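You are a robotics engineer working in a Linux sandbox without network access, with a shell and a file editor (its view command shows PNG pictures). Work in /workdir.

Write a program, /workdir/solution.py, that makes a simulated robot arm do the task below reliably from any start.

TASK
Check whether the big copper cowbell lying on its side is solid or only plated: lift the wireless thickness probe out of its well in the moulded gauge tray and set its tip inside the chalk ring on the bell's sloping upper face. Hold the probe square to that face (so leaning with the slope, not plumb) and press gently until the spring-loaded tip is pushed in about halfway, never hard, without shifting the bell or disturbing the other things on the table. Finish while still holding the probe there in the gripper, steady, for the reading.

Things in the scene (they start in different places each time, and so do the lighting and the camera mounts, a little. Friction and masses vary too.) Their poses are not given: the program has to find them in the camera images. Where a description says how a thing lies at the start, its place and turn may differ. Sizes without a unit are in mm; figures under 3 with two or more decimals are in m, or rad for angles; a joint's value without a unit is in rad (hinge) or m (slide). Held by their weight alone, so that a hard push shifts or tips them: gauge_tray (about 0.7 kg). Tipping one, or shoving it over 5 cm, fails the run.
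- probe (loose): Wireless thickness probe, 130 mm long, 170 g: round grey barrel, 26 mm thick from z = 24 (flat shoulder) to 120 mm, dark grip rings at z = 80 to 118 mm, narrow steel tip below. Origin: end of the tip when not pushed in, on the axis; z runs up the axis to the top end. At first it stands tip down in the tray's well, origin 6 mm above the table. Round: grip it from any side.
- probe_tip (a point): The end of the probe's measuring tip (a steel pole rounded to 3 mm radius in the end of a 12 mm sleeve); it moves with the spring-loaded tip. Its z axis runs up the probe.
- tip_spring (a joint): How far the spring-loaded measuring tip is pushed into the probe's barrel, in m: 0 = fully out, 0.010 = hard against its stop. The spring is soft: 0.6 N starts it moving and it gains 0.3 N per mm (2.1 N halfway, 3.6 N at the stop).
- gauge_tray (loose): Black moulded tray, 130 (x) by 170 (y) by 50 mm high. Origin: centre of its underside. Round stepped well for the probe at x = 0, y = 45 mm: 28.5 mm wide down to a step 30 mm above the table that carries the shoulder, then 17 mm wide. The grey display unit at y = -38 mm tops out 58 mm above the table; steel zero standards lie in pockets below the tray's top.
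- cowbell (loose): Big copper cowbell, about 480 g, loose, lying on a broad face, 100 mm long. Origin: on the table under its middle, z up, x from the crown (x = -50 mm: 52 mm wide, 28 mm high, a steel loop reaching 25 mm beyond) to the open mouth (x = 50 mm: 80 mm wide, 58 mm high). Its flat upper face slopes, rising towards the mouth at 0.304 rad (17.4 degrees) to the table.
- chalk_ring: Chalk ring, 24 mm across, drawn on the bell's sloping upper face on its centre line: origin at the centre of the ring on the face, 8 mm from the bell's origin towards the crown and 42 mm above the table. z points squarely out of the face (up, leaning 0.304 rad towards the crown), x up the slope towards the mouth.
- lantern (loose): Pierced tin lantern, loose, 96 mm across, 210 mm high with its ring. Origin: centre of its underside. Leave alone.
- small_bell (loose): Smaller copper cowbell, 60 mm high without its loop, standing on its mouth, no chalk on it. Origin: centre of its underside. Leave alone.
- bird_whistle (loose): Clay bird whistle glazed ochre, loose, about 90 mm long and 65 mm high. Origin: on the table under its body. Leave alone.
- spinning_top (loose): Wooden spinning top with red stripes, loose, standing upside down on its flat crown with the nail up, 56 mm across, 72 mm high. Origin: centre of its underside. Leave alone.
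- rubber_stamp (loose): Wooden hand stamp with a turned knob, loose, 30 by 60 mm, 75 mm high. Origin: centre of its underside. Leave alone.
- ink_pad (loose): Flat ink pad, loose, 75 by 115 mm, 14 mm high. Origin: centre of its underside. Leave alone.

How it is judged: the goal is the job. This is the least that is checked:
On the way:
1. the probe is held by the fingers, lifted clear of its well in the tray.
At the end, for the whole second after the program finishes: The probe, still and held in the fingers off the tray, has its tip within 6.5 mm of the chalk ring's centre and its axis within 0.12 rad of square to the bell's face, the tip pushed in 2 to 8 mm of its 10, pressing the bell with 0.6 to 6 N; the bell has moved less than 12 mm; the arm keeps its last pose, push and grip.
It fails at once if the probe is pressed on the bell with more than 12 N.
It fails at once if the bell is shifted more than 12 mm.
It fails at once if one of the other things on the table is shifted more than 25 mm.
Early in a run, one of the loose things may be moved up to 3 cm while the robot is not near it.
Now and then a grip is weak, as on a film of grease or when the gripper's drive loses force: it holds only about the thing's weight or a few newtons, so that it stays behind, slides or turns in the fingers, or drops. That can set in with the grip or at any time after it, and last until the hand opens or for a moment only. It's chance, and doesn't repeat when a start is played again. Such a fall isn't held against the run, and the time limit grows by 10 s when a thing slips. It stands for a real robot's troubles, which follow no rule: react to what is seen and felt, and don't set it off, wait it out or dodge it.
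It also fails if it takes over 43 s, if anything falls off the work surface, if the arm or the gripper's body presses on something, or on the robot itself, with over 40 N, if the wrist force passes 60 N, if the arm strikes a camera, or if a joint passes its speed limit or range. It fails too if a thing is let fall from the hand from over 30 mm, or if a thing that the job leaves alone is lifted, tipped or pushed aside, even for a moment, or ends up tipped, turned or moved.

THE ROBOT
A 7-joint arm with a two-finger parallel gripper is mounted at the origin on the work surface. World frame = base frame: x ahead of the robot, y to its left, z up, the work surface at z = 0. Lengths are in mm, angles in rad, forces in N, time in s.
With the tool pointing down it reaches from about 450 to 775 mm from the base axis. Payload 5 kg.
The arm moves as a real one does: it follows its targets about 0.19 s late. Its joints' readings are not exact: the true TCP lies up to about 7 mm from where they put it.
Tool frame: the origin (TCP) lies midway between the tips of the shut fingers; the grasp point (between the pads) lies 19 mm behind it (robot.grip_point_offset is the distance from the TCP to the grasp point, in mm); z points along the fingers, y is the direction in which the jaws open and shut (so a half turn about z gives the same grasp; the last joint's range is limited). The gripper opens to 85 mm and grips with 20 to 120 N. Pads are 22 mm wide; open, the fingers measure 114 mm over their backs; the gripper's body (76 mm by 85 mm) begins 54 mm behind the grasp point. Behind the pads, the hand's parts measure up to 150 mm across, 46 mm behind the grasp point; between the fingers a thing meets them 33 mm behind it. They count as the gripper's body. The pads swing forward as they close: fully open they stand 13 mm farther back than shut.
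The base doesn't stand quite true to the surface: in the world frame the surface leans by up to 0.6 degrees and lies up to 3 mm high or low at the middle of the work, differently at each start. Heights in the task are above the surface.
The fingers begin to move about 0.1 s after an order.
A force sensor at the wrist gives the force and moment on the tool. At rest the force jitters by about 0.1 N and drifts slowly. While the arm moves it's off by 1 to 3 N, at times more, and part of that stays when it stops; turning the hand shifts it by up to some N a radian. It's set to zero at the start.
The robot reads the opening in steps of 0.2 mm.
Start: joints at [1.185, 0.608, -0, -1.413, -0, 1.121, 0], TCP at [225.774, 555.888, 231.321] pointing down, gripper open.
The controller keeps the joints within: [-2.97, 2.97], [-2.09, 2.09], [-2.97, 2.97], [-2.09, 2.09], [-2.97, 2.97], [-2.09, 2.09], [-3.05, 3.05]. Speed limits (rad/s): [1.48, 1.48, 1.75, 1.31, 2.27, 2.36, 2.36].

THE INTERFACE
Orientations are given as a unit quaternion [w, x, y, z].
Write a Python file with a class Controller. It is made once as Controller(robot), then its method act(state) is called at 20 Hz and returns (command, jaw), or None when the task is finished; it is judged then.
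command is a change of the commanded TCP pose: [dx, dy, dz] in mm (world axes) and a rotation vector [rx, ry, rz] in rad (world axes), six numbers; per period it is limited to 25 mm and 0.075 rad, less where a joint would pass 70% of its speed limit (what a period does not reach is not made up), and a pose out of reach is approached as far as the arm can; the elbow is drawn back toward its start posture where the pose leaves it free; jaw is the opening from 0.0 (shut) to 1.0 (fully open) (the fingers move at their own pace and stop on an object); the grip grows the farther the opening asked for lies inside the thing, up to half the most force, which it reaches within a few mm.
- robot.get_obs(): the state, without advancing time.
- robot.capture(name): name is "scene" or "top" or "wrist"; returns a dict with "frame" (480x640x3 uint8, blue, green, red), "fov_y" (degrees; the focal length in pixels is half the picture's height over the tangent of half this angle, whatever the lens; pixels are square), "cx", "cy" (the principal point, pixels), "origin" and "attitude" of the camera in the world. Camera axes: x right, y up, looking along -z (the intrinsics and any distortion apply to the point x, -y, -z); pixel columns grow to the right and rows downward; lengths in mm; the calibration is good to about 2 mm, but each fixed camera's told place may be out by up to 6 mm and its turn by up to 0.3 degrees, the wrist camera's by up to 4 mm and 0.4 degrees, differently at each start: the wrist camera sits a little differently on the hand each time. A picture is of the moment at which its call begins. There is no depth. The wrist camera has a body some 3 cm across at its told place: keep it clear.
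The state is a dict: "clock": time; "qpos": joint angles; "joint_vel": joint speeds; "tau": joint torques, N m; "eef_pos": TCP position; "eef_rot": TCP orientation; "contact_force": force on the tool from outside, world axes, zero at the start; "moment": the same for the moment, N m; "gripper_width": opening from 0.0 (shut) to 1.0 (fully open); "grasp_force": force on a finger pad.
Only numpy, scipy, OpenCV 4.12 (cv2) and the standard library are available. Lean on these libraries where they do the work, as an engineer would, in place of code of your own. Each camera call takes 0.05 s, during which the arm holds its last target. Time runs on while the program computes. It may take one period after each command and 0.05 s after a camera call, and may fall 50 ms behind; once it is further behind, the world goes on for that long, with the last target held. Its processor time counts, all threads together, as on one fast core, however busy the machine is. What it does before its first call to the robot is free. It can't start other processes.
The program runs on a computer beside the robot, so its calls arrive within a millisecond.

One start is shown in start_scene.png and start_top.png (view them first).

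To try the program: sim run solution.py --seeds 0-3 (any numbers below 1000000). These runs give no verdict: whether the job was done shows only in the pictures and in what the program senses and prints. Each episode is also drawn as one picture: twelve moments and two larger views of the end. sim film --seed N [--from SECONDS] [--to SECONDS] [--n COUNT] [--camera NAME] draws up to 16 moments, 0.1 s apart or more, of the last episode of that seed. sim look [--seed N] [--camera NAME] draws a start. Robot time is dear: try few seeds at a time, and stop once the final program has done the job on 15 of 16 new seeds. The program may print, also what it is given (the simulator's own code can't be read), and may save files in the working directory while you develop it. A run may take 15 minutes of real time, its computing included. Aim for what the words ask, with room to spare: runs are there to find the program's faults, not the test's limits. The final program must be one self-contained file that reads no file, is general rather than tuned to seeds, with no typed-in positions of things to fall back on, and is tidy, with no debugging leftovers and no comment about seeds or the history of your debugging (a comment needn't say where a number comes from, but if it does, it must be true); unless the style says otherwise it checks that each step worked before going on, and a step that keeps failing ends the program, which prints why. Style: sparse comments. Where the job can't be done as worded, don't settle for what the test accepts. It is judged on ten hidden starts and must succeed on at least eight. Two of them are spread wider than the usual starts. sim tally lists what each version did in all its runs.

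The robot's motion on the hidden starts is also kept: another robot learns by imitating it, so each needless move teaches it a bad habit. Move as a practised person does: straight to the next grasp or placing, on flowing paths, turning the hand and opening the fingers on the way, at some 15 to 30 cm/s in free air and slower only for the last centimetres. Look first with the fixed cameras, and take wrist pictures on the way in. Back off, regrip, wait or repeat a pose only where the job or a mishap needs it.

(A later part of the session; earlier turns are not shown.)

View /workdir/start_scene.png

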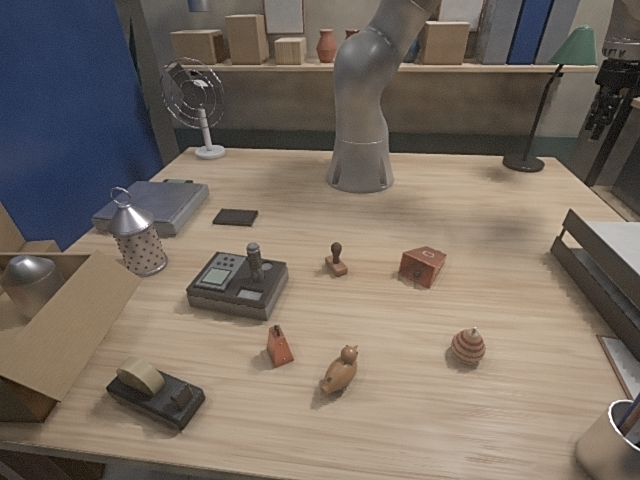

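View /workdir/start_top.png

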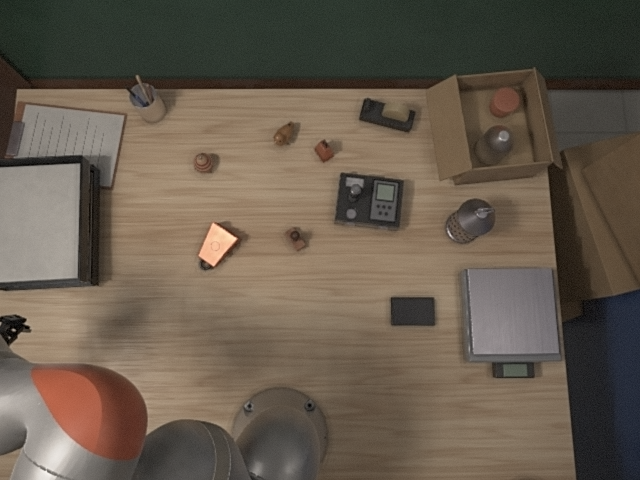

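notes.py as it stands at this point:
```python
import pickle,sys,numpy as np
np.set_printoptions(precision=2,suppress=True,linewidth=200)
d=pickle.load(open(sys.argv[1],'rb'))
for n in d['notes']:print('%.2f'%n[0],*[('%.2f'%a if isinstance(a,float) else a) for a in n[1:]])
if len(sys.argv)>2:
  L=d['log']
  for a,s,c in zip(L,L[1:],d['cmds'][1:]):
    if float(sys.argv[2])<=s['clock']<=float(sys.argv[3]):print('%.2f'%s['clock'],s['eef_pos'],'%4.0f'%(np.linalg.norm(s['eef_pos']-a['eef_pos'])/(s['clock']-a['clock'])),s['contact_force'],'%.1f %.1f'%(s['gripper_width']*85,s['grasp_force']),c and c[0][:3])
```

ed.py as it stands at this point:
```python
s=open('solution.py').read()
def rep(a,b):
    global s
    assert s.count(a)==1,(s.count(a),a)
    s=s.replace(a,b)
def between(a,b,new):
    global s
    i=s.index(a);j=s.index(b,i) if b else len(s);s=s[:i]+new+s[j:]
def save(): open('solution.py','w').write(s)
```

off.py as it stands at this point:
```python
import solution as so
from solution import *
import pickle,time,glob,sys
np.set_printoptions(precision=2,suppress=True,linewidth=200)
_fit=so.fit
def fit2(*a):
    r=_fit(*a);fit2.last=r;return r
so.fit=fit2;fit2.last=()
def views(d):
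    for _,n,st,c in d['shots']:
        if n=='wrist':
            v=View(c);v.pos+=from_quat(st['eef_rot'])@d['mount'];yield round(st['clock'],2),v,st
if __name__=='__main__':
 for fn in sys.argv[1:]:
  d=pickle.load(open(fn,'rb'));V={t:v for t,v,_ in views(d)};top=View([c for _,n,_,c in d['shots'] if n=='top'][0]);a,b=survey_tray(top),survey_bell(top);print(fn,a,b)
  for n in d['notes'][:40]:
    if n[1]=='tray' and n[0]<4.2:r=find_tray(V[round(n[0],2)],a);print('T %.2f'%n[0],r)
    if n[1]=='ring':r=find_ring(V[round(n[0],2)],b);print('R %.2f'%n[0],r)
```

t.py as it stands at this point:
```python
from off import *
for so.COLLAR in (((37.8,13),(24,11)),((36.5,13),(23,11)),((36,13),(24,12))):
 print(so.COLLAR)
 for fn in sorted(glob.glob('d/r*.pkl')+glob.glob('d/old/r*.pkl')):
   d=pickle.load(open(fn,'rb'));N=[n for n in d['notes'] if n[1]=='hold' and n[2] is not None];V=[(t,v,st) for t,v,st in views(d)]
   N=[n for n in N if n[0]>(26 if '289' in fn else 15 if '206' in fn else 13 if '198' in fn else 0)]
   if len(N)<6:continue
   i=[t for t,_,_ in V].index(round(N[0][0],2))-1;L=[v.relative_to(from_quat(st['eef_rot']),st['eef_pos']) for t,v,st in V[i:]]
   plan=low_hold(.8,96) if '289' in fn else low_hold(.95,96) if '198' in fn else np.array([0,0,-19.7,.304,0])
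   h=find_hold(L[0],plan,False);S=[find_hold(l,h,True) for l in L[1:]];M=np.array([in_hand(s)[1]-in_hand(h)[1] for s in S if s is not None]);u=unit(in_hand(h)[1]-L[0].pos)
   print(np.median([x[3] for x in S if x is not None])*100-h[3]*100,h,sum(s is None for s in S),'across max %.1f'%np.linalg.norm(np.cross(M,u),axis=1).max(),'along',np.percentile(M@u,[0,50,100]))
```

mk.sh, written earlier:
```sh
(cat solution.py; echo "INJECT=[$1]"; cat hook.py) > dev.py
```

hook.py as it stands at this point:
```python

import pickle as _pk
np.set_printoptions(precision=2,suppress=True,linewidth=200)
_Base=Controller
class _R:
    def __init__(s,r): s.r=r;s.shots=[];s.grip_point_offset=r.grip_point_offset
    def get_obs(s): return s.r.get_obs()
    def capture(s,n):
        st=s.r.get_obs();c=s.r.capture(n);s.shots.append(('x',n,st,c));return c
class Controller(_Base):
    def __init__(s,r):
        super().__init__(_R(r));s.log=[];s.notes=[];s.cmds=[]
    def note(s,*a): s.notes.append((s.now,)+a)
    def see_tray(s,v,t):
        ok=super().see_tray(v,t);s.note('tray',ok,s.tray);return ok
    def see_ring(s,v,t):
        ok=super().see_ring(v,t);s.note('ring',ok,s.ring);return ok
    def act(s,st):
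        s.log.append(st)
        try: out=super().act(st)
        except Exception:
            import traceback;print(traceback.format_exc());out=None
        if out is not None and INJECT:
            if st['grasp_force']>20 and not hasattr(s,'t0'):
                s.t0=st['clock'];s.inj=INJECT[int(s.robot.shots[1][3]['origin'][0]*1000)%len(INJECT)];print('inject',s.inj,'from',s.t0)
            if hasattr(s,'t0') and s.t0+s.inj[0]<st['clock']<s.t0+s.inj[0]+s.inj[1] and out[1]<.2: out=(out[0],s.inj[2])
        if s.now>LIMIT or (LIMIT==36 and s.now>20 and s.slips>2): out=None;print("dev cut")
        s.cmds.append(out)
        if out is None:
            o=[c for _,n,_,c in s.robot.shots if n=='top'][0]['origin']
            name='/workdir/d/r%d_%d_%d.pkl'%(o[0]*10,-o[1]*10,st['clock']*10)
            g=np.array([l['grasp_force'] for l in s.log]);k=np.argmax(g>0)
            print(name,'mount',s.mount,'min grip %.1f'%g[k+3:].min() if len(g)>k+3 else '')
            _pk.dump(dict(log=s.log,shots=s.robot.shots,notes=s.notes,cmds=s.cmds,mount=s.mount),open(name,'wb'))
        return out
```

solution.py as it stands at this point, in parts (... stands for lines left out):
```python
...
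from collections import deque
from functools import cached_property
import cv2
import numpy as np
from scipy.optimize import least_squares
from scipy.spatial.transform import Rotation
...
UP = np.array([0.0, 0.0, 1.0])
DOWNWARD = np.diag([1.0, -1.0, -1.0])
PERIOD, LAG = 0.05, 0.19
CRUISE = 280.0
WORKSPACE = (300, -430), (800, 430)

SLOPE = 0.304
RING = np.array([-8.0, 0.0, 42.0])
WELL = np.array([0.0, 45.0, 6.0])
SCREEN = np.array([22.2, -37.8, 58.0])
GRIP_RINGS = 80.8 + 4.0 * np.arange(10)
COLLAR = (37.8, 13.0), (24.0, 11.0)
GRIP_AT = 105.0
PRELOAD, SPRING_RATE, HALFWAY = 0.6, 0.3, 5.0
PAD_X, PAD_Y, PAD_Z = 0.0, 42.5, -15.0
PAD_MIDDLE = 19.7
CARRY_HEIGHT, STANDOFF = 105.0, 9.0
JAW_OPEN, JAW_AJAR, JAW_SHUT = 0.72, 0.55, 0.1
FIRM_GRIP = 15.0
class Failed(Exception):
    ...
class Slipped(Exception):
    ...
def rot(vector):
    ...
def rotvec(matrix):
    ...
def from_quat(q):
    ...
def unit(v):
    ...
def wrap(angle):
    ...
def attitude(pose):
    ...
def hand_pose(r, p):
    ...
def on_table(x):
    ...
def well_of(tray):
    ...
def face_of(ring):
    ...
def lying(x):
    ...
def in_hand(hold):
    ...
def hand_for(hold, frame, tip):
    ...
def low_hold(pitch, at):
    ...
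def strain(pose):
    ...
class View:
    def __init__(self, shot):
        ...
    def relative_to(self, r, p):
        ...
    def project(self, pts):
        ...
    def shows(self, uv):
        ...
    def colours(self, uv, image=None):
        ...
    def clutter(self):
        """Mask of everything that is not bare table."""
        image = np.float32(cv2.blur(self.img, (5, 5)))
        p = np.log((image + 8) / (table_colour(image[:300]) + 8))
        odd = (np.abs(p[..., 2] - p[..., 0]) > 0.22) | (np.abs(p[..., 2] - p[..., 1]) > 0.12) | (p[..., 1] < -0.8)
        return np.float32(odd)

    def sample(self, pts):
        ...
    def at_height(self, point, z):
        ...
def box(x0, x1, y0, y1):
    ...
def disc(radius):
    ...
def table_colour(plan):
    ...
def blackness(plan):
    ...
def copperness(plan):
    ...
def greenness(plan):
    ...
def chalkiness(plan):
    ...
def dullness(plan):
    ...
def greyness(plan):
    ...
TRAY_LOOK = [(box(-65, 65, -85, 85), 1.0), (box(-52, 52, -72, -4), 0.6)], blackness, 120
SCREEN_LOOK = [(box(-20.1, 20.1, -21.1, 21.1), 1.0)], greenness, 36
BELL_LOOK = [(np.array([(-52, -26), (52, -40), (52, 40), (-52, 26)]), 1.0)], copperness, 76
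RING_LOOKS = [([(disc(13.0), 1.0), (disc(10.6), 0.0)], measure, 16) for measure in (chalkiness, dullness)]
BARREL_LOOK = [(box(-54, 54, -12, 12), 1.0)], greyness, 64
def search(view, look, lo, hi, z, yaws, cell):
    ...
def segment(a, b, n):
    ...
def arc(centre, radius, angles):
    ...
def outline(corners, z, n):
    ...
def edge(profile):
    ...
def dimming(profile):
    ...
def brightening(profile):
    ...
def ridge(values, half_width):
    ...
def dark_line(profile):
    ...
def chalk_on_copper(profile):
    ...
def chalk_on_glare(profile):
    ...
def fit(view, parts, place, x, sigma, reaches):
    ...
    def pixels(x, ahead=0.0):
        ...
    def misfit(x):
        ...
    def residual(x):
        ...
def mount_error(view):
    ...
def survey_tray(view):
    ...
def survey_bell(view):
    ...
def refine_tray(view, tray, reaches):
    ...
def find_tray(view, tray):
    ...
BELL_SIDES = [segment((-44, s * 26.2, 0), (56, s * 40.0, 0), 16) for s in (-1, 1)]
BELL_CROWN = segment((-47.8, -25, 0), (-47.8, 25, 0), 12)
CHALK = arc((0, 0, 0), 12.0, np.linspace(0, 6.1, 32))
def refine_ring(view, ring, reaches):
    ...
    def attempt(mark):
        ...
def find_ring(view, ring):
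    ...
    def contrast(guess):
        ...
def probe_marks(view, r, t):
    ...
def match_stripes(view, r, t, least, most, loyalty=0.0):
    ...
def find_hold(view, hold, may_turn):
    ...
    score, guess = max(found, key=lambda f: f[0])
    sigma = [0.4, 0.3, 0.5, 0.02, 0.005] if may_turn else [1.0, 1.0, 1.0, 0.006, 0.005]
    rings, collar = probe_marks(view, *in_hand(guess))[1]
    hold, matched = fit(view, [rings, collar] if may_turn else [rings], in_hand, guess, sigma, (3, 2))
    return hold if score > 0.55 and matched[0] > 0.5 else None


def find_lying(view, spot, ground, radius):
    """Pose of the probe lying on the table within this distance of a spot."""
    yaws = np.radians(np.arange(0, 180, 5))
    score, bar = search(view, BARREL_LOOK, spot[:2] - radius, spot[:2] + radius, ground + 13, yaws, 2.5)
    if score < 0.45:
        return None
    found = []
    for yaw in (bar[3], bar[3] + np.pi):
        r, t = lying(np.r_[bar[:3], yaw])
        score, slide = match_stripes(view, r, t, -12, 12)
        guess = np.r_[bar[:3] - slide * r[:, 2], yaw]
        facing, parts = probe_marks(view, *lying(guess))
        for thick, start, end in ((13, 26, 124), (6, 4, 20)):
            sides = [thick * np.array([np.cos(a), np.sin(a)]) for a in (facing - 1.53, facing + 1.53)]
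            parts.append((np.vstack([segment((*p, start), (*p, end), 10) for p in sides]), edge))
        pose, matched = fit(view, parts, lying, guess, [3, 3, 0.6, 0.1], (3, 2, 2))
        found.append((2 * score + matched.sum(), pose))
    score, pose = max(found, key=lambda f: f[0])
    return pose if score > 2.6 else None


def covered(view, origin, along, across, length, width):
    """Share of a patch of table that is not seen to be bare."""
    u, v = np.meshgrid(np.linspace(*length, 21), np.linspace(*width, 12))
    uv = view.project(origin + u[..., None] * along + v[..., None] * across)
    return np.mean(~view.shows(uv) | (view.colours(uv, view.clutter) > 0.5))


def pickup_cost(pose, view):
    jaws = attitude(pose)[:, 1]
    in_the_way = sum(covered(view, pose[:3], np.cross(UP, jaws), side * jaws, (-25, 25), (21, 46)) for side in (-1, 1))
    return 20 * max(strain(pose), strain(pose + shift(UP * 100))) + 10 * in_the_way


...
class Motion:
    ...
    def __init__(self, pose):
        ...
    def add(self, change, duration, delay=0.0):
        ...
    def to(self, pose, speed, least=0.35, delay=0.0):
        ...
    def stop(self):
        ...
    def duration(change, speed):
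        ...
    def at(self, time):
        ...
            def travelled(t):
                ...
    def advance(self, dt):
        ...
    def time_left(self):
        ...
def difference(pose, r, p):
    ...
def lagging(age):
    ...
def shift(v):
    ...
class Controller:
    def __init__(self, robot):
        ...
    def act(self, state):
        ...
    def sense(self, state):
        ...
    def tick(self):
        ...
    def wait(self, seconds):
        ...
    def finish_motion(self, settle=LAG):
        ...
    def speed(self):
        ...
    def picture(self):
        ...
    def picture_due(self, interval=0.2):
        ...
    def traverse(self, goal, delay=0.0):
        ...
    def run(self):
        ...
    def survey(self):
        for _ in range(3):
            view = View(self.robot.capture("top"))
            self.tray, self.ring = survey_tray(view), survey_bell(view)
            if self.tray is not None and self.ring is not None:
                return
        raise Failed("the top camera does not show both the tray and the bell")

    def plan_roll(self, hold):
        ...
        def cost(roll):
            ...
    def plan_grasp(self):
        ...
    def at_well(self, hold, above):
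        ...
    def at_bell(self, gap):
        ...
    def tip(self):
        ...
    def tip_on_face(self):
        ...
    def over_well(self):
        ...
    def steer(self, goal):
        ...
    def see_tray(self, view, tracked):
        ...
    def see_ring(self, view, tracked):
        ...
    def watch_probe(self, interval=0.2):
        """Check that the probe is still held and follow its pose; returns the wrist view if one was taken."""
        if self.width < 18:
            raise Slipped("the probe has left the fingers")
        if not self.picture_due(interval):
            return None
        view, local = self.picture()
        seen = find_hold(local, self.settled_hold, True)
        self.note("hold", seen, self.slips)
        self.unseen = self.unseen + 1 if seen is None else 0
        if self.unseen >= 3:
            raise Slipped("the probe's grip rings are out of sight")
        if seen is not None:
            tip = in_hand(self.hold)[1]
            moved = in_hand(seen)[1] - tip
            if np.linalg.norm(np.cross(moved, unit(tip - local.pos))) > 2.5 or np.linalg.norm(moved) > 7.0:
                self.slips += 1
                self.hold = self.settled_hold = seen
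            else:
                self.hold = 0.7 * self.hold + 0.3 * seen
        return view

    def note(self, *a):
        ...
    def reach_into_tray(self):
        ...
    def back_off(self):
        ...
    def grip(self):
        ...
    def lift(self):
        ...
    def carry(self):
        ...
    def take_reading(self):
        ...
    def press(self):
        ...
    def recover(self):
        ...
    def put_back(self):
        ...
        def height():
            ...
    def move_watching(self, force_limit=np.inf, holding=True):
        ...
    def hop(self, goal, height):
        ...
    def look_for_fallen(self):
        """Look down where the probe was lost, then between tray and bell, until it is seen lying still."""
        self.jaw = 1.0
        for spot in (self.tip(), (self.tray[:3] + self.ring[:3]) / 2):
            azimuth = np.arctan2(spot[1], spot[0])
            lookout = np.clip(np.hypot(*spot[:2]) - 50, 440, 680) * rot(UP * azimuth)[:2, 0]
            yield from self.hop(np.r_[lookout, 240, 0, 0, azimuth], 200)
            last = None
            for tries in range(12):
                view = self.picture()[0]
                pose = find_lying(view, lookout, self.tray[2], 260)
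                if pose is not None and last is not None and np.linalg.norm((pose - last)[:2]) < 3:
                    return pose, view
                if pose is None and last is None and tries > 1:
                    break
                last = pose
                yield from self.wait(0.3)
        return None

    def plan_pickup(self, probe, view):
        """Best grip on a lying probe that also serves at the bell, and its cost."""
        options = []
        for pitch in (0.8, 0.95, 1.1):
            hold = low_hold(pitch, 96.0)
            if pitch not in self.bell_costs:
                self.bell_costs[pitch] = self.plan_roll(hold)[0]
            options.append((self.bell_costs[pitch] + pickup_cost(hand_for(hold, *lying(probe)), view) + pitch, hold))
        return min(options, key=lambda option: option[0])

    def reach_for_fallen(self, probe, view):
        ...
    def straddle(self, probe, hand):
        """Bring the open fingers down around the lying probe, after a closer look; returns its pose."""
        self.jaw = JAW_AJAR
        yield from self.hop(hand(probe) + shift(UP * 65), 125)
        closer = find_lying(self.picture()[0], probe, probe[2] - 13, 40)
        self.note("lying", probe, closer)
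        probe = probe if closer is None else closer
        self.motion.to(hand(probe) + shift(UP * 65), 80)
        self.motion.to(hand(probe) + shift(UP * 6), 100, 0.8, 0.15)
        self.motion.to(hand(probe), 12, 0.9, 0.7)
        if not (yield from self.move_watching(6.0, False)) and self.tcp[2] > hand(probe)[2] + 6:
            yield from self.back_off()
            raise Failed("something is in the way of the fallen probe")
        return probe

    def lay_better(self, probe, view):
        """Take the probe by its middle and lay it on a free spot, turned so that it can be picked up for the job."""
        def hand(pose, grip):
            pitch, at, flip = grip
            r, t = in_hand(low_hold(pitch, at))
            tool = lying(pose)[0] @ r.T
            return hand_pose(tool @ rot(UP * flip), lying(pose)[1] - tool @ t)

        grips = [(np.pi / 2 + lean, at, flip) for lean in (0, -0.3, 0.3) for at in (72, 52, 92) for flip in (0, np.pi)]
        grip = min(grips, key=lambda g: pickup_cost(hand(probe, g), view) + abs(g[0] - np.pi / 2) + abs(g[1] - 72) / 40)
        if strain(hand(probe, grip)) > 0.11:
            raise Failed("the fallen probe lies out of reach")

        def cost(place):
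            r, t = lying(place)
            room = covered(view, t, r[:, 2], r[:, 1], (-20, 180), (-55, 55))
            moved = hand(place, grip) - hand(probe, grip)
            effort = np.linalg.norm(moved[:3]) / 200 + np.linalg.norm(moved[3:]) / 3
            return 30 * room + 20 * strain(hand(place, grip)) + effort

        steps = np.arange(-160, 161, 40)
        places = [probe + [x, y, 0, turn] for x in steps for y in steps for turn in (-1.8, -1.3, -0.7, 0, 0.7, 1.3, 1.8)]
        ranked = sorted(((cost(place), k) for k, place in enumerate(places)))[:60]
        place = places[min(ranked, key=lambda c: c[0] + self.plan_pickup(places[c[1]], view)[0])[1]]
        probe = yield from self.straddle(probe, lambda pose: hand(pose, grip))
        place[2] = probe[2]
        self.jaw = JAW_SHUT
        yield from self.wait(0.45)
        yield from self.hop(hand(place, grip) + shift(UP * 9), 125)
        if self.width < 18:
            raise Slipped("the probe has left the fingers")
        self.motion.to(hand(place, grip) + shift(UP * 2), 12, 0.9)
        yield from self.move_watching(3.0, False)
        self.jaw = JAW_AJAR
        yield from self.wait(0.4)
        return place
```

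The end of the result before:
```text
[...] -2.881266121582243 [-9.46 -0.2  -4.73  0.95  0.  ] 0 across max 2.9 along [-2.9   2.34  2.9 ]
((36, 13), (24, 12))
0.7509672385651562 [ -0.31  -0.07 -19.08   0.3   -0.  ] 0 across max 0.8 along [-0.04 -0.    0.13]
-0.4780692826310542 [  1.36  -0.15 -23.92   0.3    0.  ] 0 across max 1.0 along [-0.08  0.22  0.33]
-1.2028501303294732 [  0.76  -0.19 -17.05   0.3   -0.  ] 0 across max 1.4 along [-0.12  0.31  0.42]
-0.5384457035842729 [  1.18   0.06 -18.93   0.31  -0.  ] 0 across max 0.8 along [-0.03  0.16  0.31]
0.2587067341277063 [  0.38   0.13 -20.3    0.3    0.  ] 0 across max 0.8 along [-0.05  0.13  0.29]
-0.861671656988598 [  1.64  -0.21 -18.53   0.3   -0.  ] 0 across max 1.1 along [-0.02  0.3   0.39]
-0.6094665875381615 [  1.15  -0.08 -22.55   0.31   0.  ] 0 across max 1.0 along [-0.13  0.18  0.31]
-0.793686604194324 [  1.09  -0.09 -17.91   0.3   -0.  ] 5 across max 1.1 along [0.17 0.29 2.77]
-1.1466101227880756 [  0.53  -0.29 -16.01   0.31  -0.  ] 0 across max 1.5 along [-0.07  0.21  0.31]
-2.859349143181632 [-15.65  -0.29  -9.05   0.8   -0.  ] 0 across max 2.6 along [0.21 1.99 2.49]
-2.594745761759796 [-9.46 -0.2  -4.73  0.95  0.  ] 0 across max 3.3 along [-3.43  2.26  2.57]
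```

```bash
cd /workdir; sed -i 's/COLLAR = (37.8/COLLAR = (37.3/; s/local.pos))) > 2.5/local.pos))) > 2.8/' solution.py; sed -i 's/ or (LIMIT==36 and s.now>20 and s.slips>2)//' hook.py; mv d/r*.pkl d/old; sh mk.sh "(2.5,.5,.36)"; sim run dev.py --seeds 9;  sh mk.sh "(1.3,.5,.36),(1.8,.5,.36),(2.6,.5,.36)"; sim run dev.py --seeds 11-13
```

```text
seed 9: ran (33.39 s, 0.29 s of it while the program computed)
  peaks (forces smoothed over 0.04 s; joint_speed as a share of its limit): {'wrist_N': 16.9, 'joint_speed': 0.69}
  printed:
    inject (2.5, 0.5, 0.36) from 5.05
    Slip at 8.3 s: the probe has left the fingers
    Holding for the reading: tip in 5.3 mm, 2.8 mm off centre, 0.017 rad off square
    /workdir/d/r2204_703_320.pkl mount [-0.84 -2.21  0.81] min grip 0.0
seed 9 drawn, picture: /workdir/pics/film_22_9.png
1 run
seed 11: ran (32.87 s, 0.42 s of it while the program computed)
  peaks (forces smoothed over 0.04 s; joint_speed as a share of its limit): {'wrist_N': 14.6, 'joint_speed': 0.7}
  printed:
    inject (2.6, 0.5, 0.36) from 3.15
    Slip at 6.5 s: the probe's grip rings are out of sight
    Holding for the reading: tip in 5.2 mm, 0.9 mm off centre, 0.008 rad off square
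    /workdir/d/r2019_781_315.pkl mount [ 2.   -1.64 -1.44] min grip 0.0
seed 12: ran (33.3 s, 0.45 s of it while the program computed)
  peaks (forces smoothed over 0.04 s; joint_speed as a share of its limit): {'wrist_N': 13.33, 'joint_speed': 0.57}
  printed:
    inject (1.8, 0.5, 0.36) from 4.55
    Slip at 7.0 s: the probe has left the fingers
    Holding for the reading: tip in 5.4 mm, 2.9 mm off centre, 0.011 rad off square
    /workdir/d/r2108_613_319.pkl mount [-2.65 -0.43  2.71] min grip 0.0
seed 13: stopped at 15.92 s: the arm or the gripper's body pressed on something with over 40 N (gripper body/arm wrist3 on letter_tray_c7) (15.92 s)
  peaks (forces smoothed over 0.04 s; joint_speed as a share of its limit): {'wrist_N': 42.04, 'joint_speed': 0.58}
  printed:
    inject (2.6, 0.5, 0.36) from 4.5
    Slip at 7.9 s: the probe has left the fingers
seed 11 drawn, picture: /workdir/pics/film_25_11.png
seed 12 drawn, picture: /workdir/pics/film_25_12.png
seed 13 drawn, picture: /workdir/pics/film_25_13.png
3 run
```

View /workdir/pics/film_25_13.png

View /workdir/pics/film_25_12.png

```bash
cd /workdir; for f in d/r*.pkl; do echo $f; python3 notes.py $f | grep -E "lying|raw|end"; python3 notes.py $f | grep -E "hold"|tail -2; done; sim tally
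```

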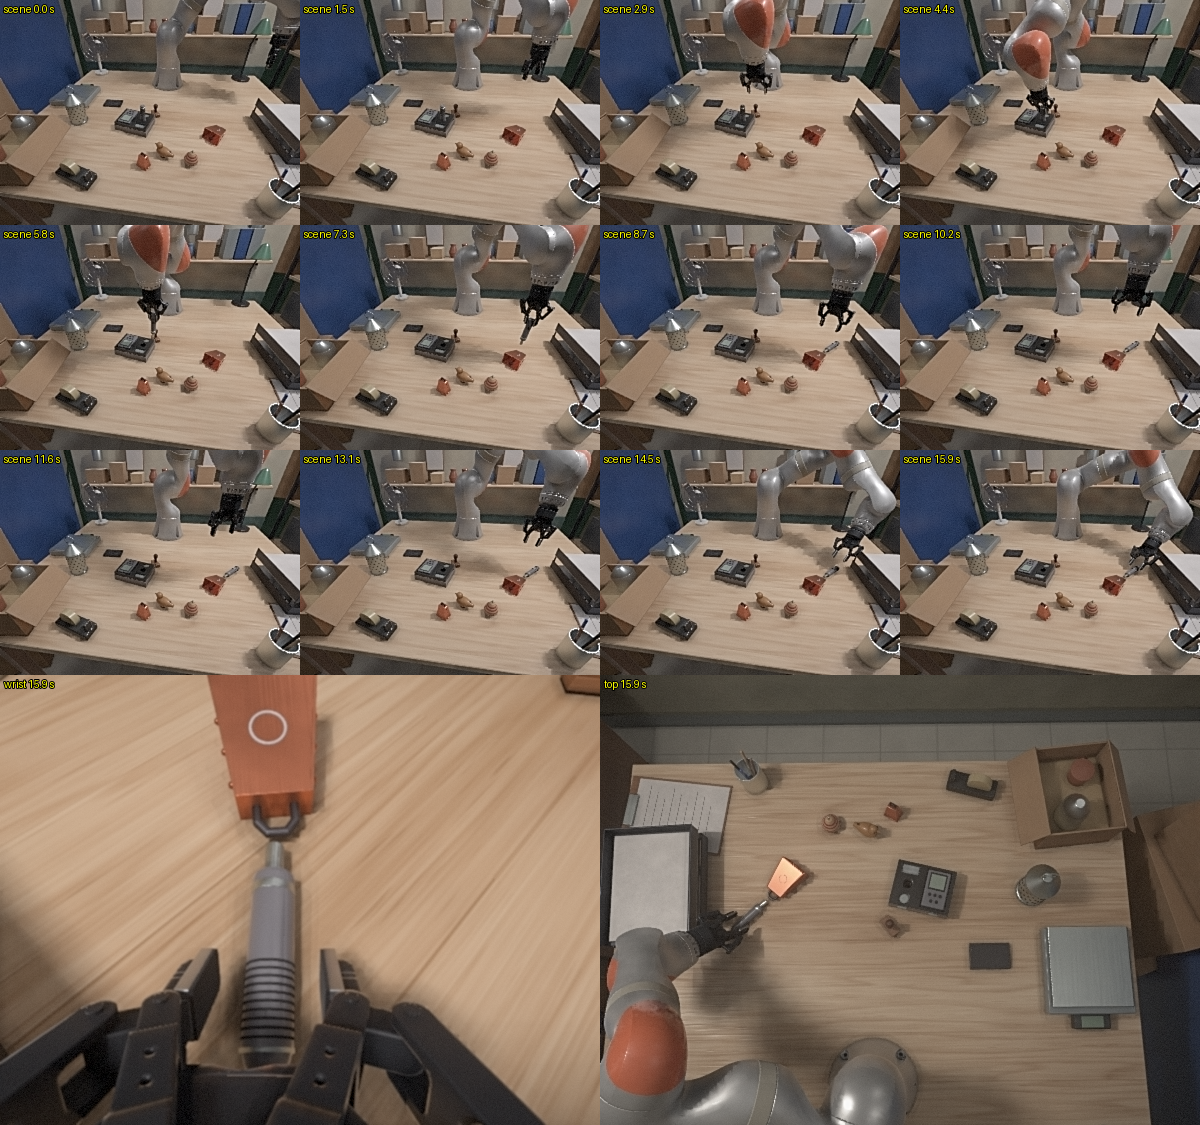

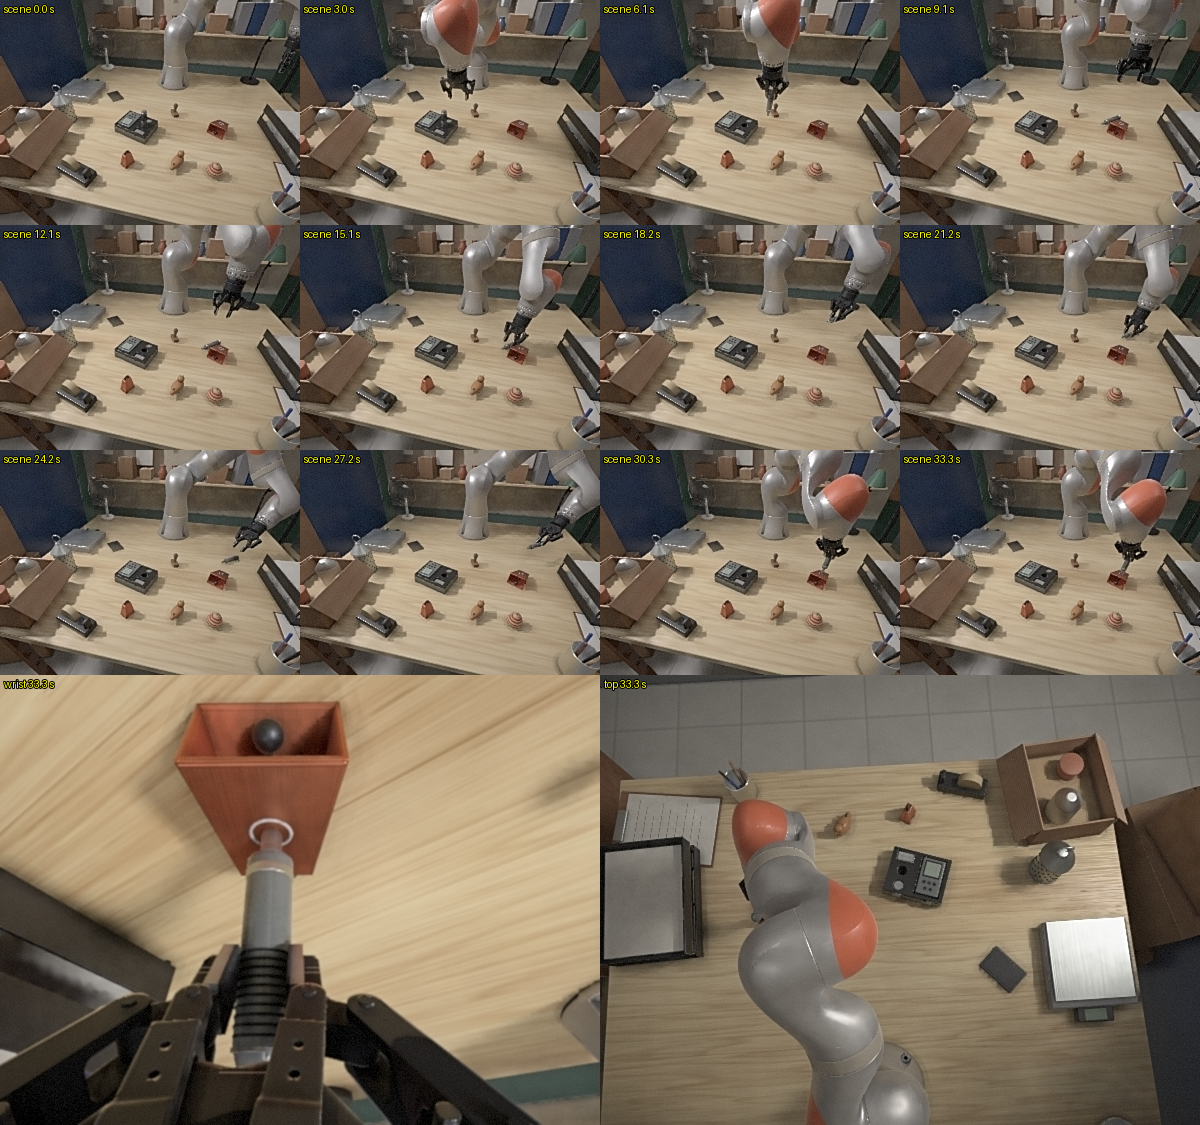

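```text
d/r2019_781_315.pkl
11.62 lying [338.91 -92.52  12.35   2.95] [339.04 -93.11  12.19   2.98]
23.18 lying [458.91 -12.52  12.19   1.65] [457.01 -17.99  12.09   1.65]
31.52 raw [-0.76  0.97 -5.94]
31.52 end [ 0.1   0.9  -5.21] True
29.12 hold [-12.81   0.24 -15.19   0.79   0.01] 0
31.52 hold [-12.85  -0.09 -15.26   0.78   0.01] 0
d/r2108_613_319.pkl
13.95 lying [432.37 241.14  21.13   2.17] [439.05 234.86  21.31   2.17]
23.75 lying [312.37 361.14  21.31   2.17] [311.23 360.16  20.28   2.19]
31.95 raw [-2.56 -0.37 -5.17]
31.95 end [-2.89 -0.33 -5.43] True
29.45 hold [-19.06  -0.42 -12.94   0.77   0.  ] 0
31.95 hold [-19.    -0.19 -13.12   0.76  -0.  ] 0
d/r2204_703_320.pkl
13.29 lying [442.55 114.37  19.69   3.63] [443.34 111.47  18.65   3.57]
23.74 lying [522.55  -5.63  18.65   4.33] [522.13  -1.84  17.67   4.37]
32.04 raw [-1.96 -1.58 -4.98]
32.04 end [-2.32 -1.54 -5.28] True
29.49 hold [-14.53  -0.74 -12.93   0.76  -0.01] 0
32.04 hold [-14.49  -0.98 -13.     0.76  -0.01] 0
version 1, cap.py: 3 runs, on seeds 0-2; peak wrist force 0 N, highest fall 0 mm, largest shift of a thing to be left alone 0 mm
version 2, ex.py: 2 runs, on seeds 0-1; peak wrist force 4 N, highest fall 0 mm, largest shift of a thing to be left alone 0 mm
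version 3, dev.py: 4 runs, on seeds 0-3; peak wrist force 6 N, highest fall 0 mm, largest shift of a thing to be left alone 0 mm
version 4, dev.py: 4 runs, on seeds 1,4-6; peak wrist force 7 N, highest fall 0 mm, largest shift of a thing to be left alone 0 mm
version 5, dev.py: 4 runs, on seeds 7-10; peak wrist force 8 N, highest fall 96 mm, largest shift of a thing to be left alone 122 mm
version 6, dev.py: 2 runs, on seeds 8-9; peak wrist force 18 N, highest fall 45 mm, largest shift of a thing to be left alone 0 mm
version 7, dev.py: 1 runs, on seeds 9; peak wrist force 62 N, highest fall 45 mm, largest shift of a thing to be left alone 0 mm
version 8, dev.py: 1 runs, on seeds 9; peak wrist force 19 N, highest fall 45 mm, largest shift of a thing to be left alone 0 mm
version 9, dev.py: 1 runs, on seeds 9; peak wrist force 17 N, highest fall 43 mm, largest shift of a thing to be left alone 0 mm
version 10, dev.py: 3 runs, on seeds 11-13; peak wrist force 42 N, highest fall 74 mm, largest shift of a thing to be left alone 3 mm
The program as it stands hasn't run.
```

```bash
cd /workdir; python3 - <<'E'
from ed import *
rep("table_colour(image[:300])","table_colour(image[130:300, 120:520])")
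between("def pickup_cost","# ----",'''def pickup_cost(pose, view, overview):
    """Strain, things beside the fingers in the wrist view, and things under the leaning hand in the overview."""
    _, jaws, pointing = attitude(pose).T
    level = np.cross(UP, jaws)
    beside = sum(covered(view, pose[:3], level, side * jaws, (-25, 25), (21, 46)) for side in (-1, 1))
    lean = -pointing @ level
    under = covered(overview, pose[:3], lean * level, jaws, (70, 260), (-50, 50)) if abs(lean) > 0.4 else 0.0
    return 20 * max(strain(pose), strain(pose + shift(UP * 100))) + 10 * beside + 15 * under


''')
rep('''            options.append((self.bell_costs[pitch] + pickup_cost(hand_for(hold, *lying(probe)), view) + pitch, hold))''','''            cost = pickup_cost(hand_for(hold, *lying(probe)), view, self.overview)
            options.append((cost + self.bell_costs[pitch] + pitch, hold))''')
rep('''key=lambda g: pickup_cost(hand(probe, g), view) + abs(g[0] - np.pi / 2) + abs(g[1] - 72) / 40)''','''key=lambda g: (
            pickup_cost(hand(probe, g), view, self.overview) + abs(g[0] - np.pi / 2) + abs(g[1] - 72) / 40))''')
rep('''            view = View(self.robot.capture("top"))
            self.tray, self.ring = survey_tray(view), survey_bell(view)''','''            self.overview = View(self.robot.capture("top"))
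            self.tray, self.ring = survey_tray(self.overview), survey_bell(self.overview)''')
rep("def find_lying(view, spot, ground, radius):","def find_lying(view, spot, ground, radius, ground_error):")
rep("[3, 3, 0.6, 0.1]","[3, 3, ground_error, 0.1]")
rep("lookout, self.tray[2], 260)","lookout, self.tray[2] - 2, 260, 0.6)")
rep("probe[2] - 13, 40)","probe[2] - 13, 40, 1.5)")
save()
h=open('hook.py').read()
h=h.replace("    def note(s","""    def survey(s):
        super().survey()
        if SHAKE:
            g=np.random.default_rng(int(s.tray[0]))
            for p in (s.tray,s.ring):
                a=g.uniform(0,6.28);p+=[32*np.cos(a),32*np.sin(a),0,g.choice([-.3,.3])]
    def note(s""").replace("s.inj[0]+s.inj[1] and out[1]<.2: out=(out[0],s.inj[2])","s.inj[0]+s.inj[1] and not hasattr(s,'opened'):\n                if out[1]<.2: out=(out[0],s.inj[2])\n                else: s.opened=1")
open('hook.py','w').write(h)
E
sed -i 's/LIMIT=${2:-42}/LIMIT=42;SHAKE=${2:-0}/' mk.sh; mv d/r*.pkl d/old; sh mk.sh "(2.6,.5,.36)"; sim run dev.py --seeds 13;  sh mk.sh "(1.2,.25,.303),(1.5,30,.297),(2.4,.25,.303),(1.0,30,.299)" 1; sim run dev.py --seeds 14-17
```

```text
seed 13: stopped at 15.99 s: the arm or the gripper's body pressed on something with over 40 N (gripper body/arm wrist3 on letter_tray_c7) (15.99 s)
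  peaks (forces smoothed over 0.04 s; joint_speed as a share of its limit): {'wrist_N': 43.58, 'joint_speed': 0.57}
  printed:
    inject (2.6, 0.5, 0.36) from 4.5
    Slip at 7.9 s: the probe has left the fingers
seed 13 drawn, picture: /workdir/pics/film_26_13.png
1 run
seed 14: ran (11.44 s, 0.09 s of it while the program computed)
  peaks (forces smoothed over 0.04 s; joint_speed as a share of its limit): {'wrist_N': 8.77, 'joint_speed': 0.32}
  printed:
    inject (1.0, 30, 0.299) from 4.4917
    Holding for the reading: tip in 5.8 mm, 1.1 mm off centre, 0.007 rad off square
    /workdir/d/r2251_698_100.pkl mount [ 0.59 -1.57  0.85] min grip 17.4
seed 15: ran (11.95 s)
  peaks (forces smoothed over 0.04 s; joint_speed as a share of its limit): {'wrist_N': 7.88, 'joint_speed': 0.67}
  printed:
    inject (1.0, 30, 0.299) from 4.2
    Holding for the reading: tip in 5.5 mm, 1.5 mm off centre, 0.007 rad off square
    /workdir/d/r2053_816_106.pkl mount [-1.83  2.92  2.54] min grip 13.4
seed 16: ran (11.8 s, 0.05 s of it while the program computed)
  peaks (forces smoothed over 0.04 s; joint_speed as a share of its limit): {'wrist_N': 8.61, 'joint_speed': 0.6}
  printed:
    inject (1.0, 30, 0.299) from 5.05
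    Holding for the reading: tip in 5.1 mm, 2.4 mm off centre, 0.006 rad off square
    /workdir/d/r2135_915_104.pkl mount [0.85 0.02 2.03] min grip 8.3
seed 17: ran (11.05 s)
  peaks (forces smoothed over 0.04 s; joint_speed as a share of its limit): {'wrist_N': 7.08, 'joint_speed': 0.36}
  printed:
    inject (1.0, 30, 0.299) from 3.65
    Holding for the reading: tip in 5.3 mm, 1.5 mm off centre, 0.006 rad off square
    /workdir/d/r2354_740_97.pkl mount [-3.62  0.06  2.37] min grip 7.5
seed 14 drawn, picture: /workdir/pics/film_30_14.png
seed 15 drawn, picture: /workdir/pics/film_30_15.png
seed 16 drawn, picture: /workdir/pics/film_30_16.png
seed 17 drawn, picture: /workdir/pics/film_30_17.png
4 run
```

```bash
cd /workdir; sed -i 's/(70, 260), (-50, 50))/(90, 300), (-70, 70))/; s/15 \* under/50 * under/' solution.py; mv d/r*.pkl d/old; sh mk.sh "(2.6,.5,.36)"; sim run dev.py --seeds 13;  sh mk.sh "(1.3,.2,.306)"; sim run dev.py --seeds 18; sh mk.sh "(1.3,30,.3015)"; sim run dev.py --seeds 19;  sh mk.sh "(2.9,.5,.306)"; sim run dev.py --seeds 20
```

```text
seed 13: stopped at 15.99 s: the arm or the gripper's body pressed on something with over 40 N (gripper body/arm wrist3 on letter_tray_c7) (15.99 s)
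  peaks (forces smoothed over 0.04 s; joint_speed as a share of its limit): {'wrist_N': 43.58, 'joint_speed': 0.57}
  printed:
    inject (2.6, 0.5, 0.36) from 4.5
    Slip at 7.9 s: the probe has left the fingers
seed 13 drawn, picture: /workdir/pics/film_31_13.png
1 run
seed 18: ran (32.07 s, 0.38 s of it while the program computed)
  peaks (forces smoothed over 0.04 s; joint_speed as a share of its limit): {'wrist_N': 11.26, 'joint_speed': 0.64}
  printed:
    inject (1.3, 0.2, 0.306) from 4.6
    Slip at 6.4 s: the probe has left the fingers
    Holding for the reading: tip in 5.5 mm, 1.1 mm off centre, 0.007 rad off square
    /workdir/d/r2093_943_307.pkl mount [ 0.85 -1.25  3.01] min grip 0.0
seed 18 drawn, picture: /workdir/pics/film_32_18.png
1 run
seed 19: ran (11.95 s)
  peaks (forces smoothed over 0.04 s; joint_speed as a share of its limit): {'wrist_N': 7.48, 'joint_speed': 0.34}
  printed:
    inject (1.3, 30, 0.3015) from 4.65
    Holding for the reading: tip in 4.9 mm, 0.5 mm off centre, 0.006 rad off square
    /workdir/d/r2260_895_106.pkl mount [-0.28  1.46 -0.15] min grip 10.2
seed 19 drawn, picture: /workdir/pics/film_33_19.png
1 run
seed 20: ran (38.04 s, 0.39 s of it while the program computed)
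  peaks (forces smoothed over 0.04 s; joint_speed as a share of its limit): {'wrist_N': 11.84, 'joint_speed': 0.41}
  printed:
    inject (2.9, 0.5, 0.306) from 4.85
    Slip at 8.7 s: the probe has left the fingers
    Holding for the reading: tip in 5.2 mm, 1.3 mm off centre, 0.003 rad off square
    /workdir/d/r2244_490_366.pkl mount [-1.26 -0.84  1.74] min grip 0.0
seed 20 drawn, picture: /workdir/pics/film_34_20.png
1 run
```

```bash
cd /workdir; grep -n "under" solution.py; sh mk.sh "(2.6,.5,.36)"; sed -i 's/LIMIT=42/LIMIT=12/' dev.py; mv d/r*.pkl d/old; sim run dev.py --seeds 13; cat > t.py <<'E'
from off import *
d=pickle.load(open(glob.glob('d/r*.pkl')[0],'rb'));top=View([c for _,n,_,c in d['shots'] if n=='top'][0]);t,v,st=list(views(d))[-1]
tray=[n for n in d['notes'] if n[1]=='tray'][-1][3];p=find_lying(v,st['eef_pos'],tray[2]-2,260,.6);print(t,p)
im=np.hstack([top.img,cv2.cvtColor((top.clutter*255).astype('u1'),cv2.COLOR_GRAY2BGR)])
for pitch in(.8,.95,1.1):
    pose=hand_for(low_hold(pitch,96),*lying(p));print(pose,strain(pose),pickup_cost(pose,v,top))
    for k in range(0,300,30):
        q=pose[:3]-attitude(pose)[:,2]*k;q[2]=0;cv2.circle(im,tuple(top.project(q).astype(int)),2,(0,255,0),-1)
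cv2.imwrite('a.png',im)
E
python3 t.py
```

View /workdir/a.png

```text
491:    """Strain, things beside the fingers in the wrist view, and things under the leaning hand in the overview."""
496:    under = covered(overview, pose[:3], lean * level, jaws, (90, 300), (-70, 70)) if abs(lean) > 0.4 else 0.0
497:    return 20 * max(strain(pose), strain(pose + shift(UP * 100))) + 10 * beside + 50 * under
seed 13: ran (13.35 s)
  peaks (forces smoothed over 0.04 s; joint_speed as a share of its limit): {'wrist_N': 6.84, 'joint_speed': 0.4}
  printed:
    inject (2.6, 0.5, 0.36) from 4.5
    Slip at 7.9 s: the probe has left the fingers
    dev cut
    /workdir/d/r2430_814_120.pkl mount [-1.   -2.67  1.69] min grip 0.0
seed 13 drawn, picture: /workdir/pics/film_35_13.png
1 run
11.95 [462.12 365.04  17.46   2.33]
[450.3  377.6   14.62  -0.56  -0.53  -0.82] 0.0 1.1904761904761905
[450.42 377.47  13.36  -0.45  -0.43  -0.82] 0.0 1.7857142857142856
[450.33 377.56  11.95  -0.34  -0.32  -0.82] 0.0 1.7857142857142856
```

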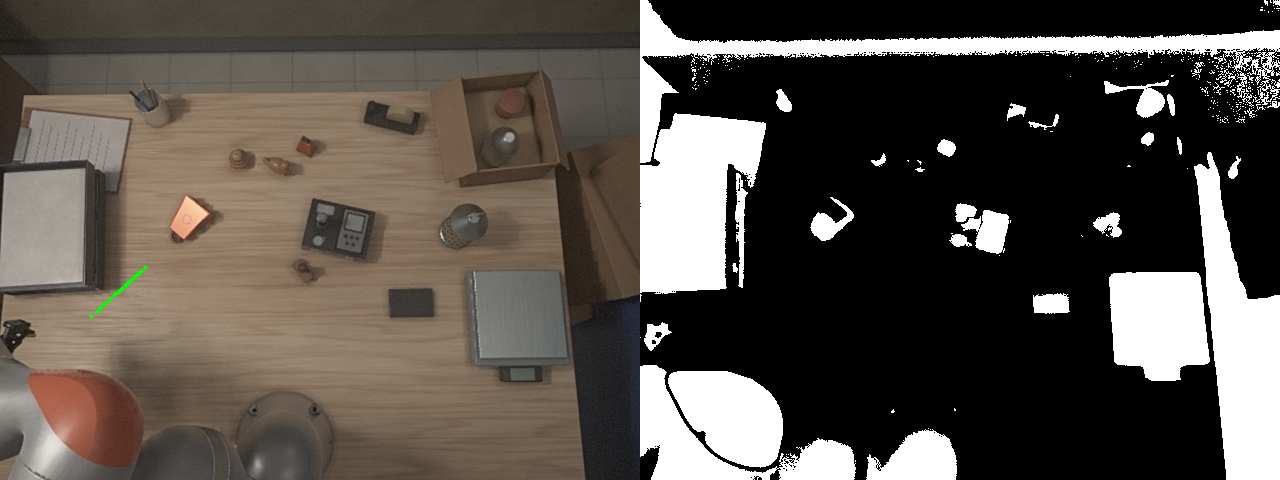

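```bash
cd /workdir; sed -i 's/(p\[..., 1\] < -0.8)/(p[..., 1] < -0.55)/; s/(90, 300), (-70, 70))/(90, 300), (-90, 90))/' solution.py; python3 t.py; sh mk.sh "(2.6,.5,.36)"; sim run dev.py --seeds 13; for f in d/old/r2244_490_366.pkl; do python3 notes.py $f | grep -E "lying|raw|end"; done
```

View /workdir/pics/film_34_20.png

```text
11.95 [462.12 365.04  17.46   2.33]
[450.3  377.6   14.62  -0.56  -0.53  -0.82] 0.0 8.333333333333332
[450.42 377.47  13.36  -0.45  -0.43  -0.82] 0.0 10.119047619047619
[450.33 377.56  11.95  -0.34  -0.32  -0.82] 0.0 10.317460317460316
seed 13: ran (34.57 s, 0.42 s of it while the program computed)
  peaks (forces smoothed over 0.04 s; joint_speed as a share of its limit): {'wrist_N': 8.84, 'joint_speed': 0.68}
  printed:
    inject (2.6, 0.5, 0.36) from 4.5
    Slip at 7.9 s: the probe has left the fingers
    Holding for the reading: tip in 4.7 mm, 1.0 mm off centre, 0.006 rad off square
    /workdir/d/r2430_814_330.pkl mount [-1.   -2.67  1.69] min grip 0.0
seed 13 drawn, picture: /workdir/pics/film_36_13.png
1 run
14.69 lying [496.27 -45.03  17.86   6.2 ] [500.96 -40.79  16.49   6.18]
27.74 lying [576.27  34.97  16.49   5.5 ] [577.93  31.29  15.89   5.48]
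36.69 raw [-0.06 -0.88 -5.7 ]
36.69 end [ 0.79 -0.98 -5.2 ] True
```

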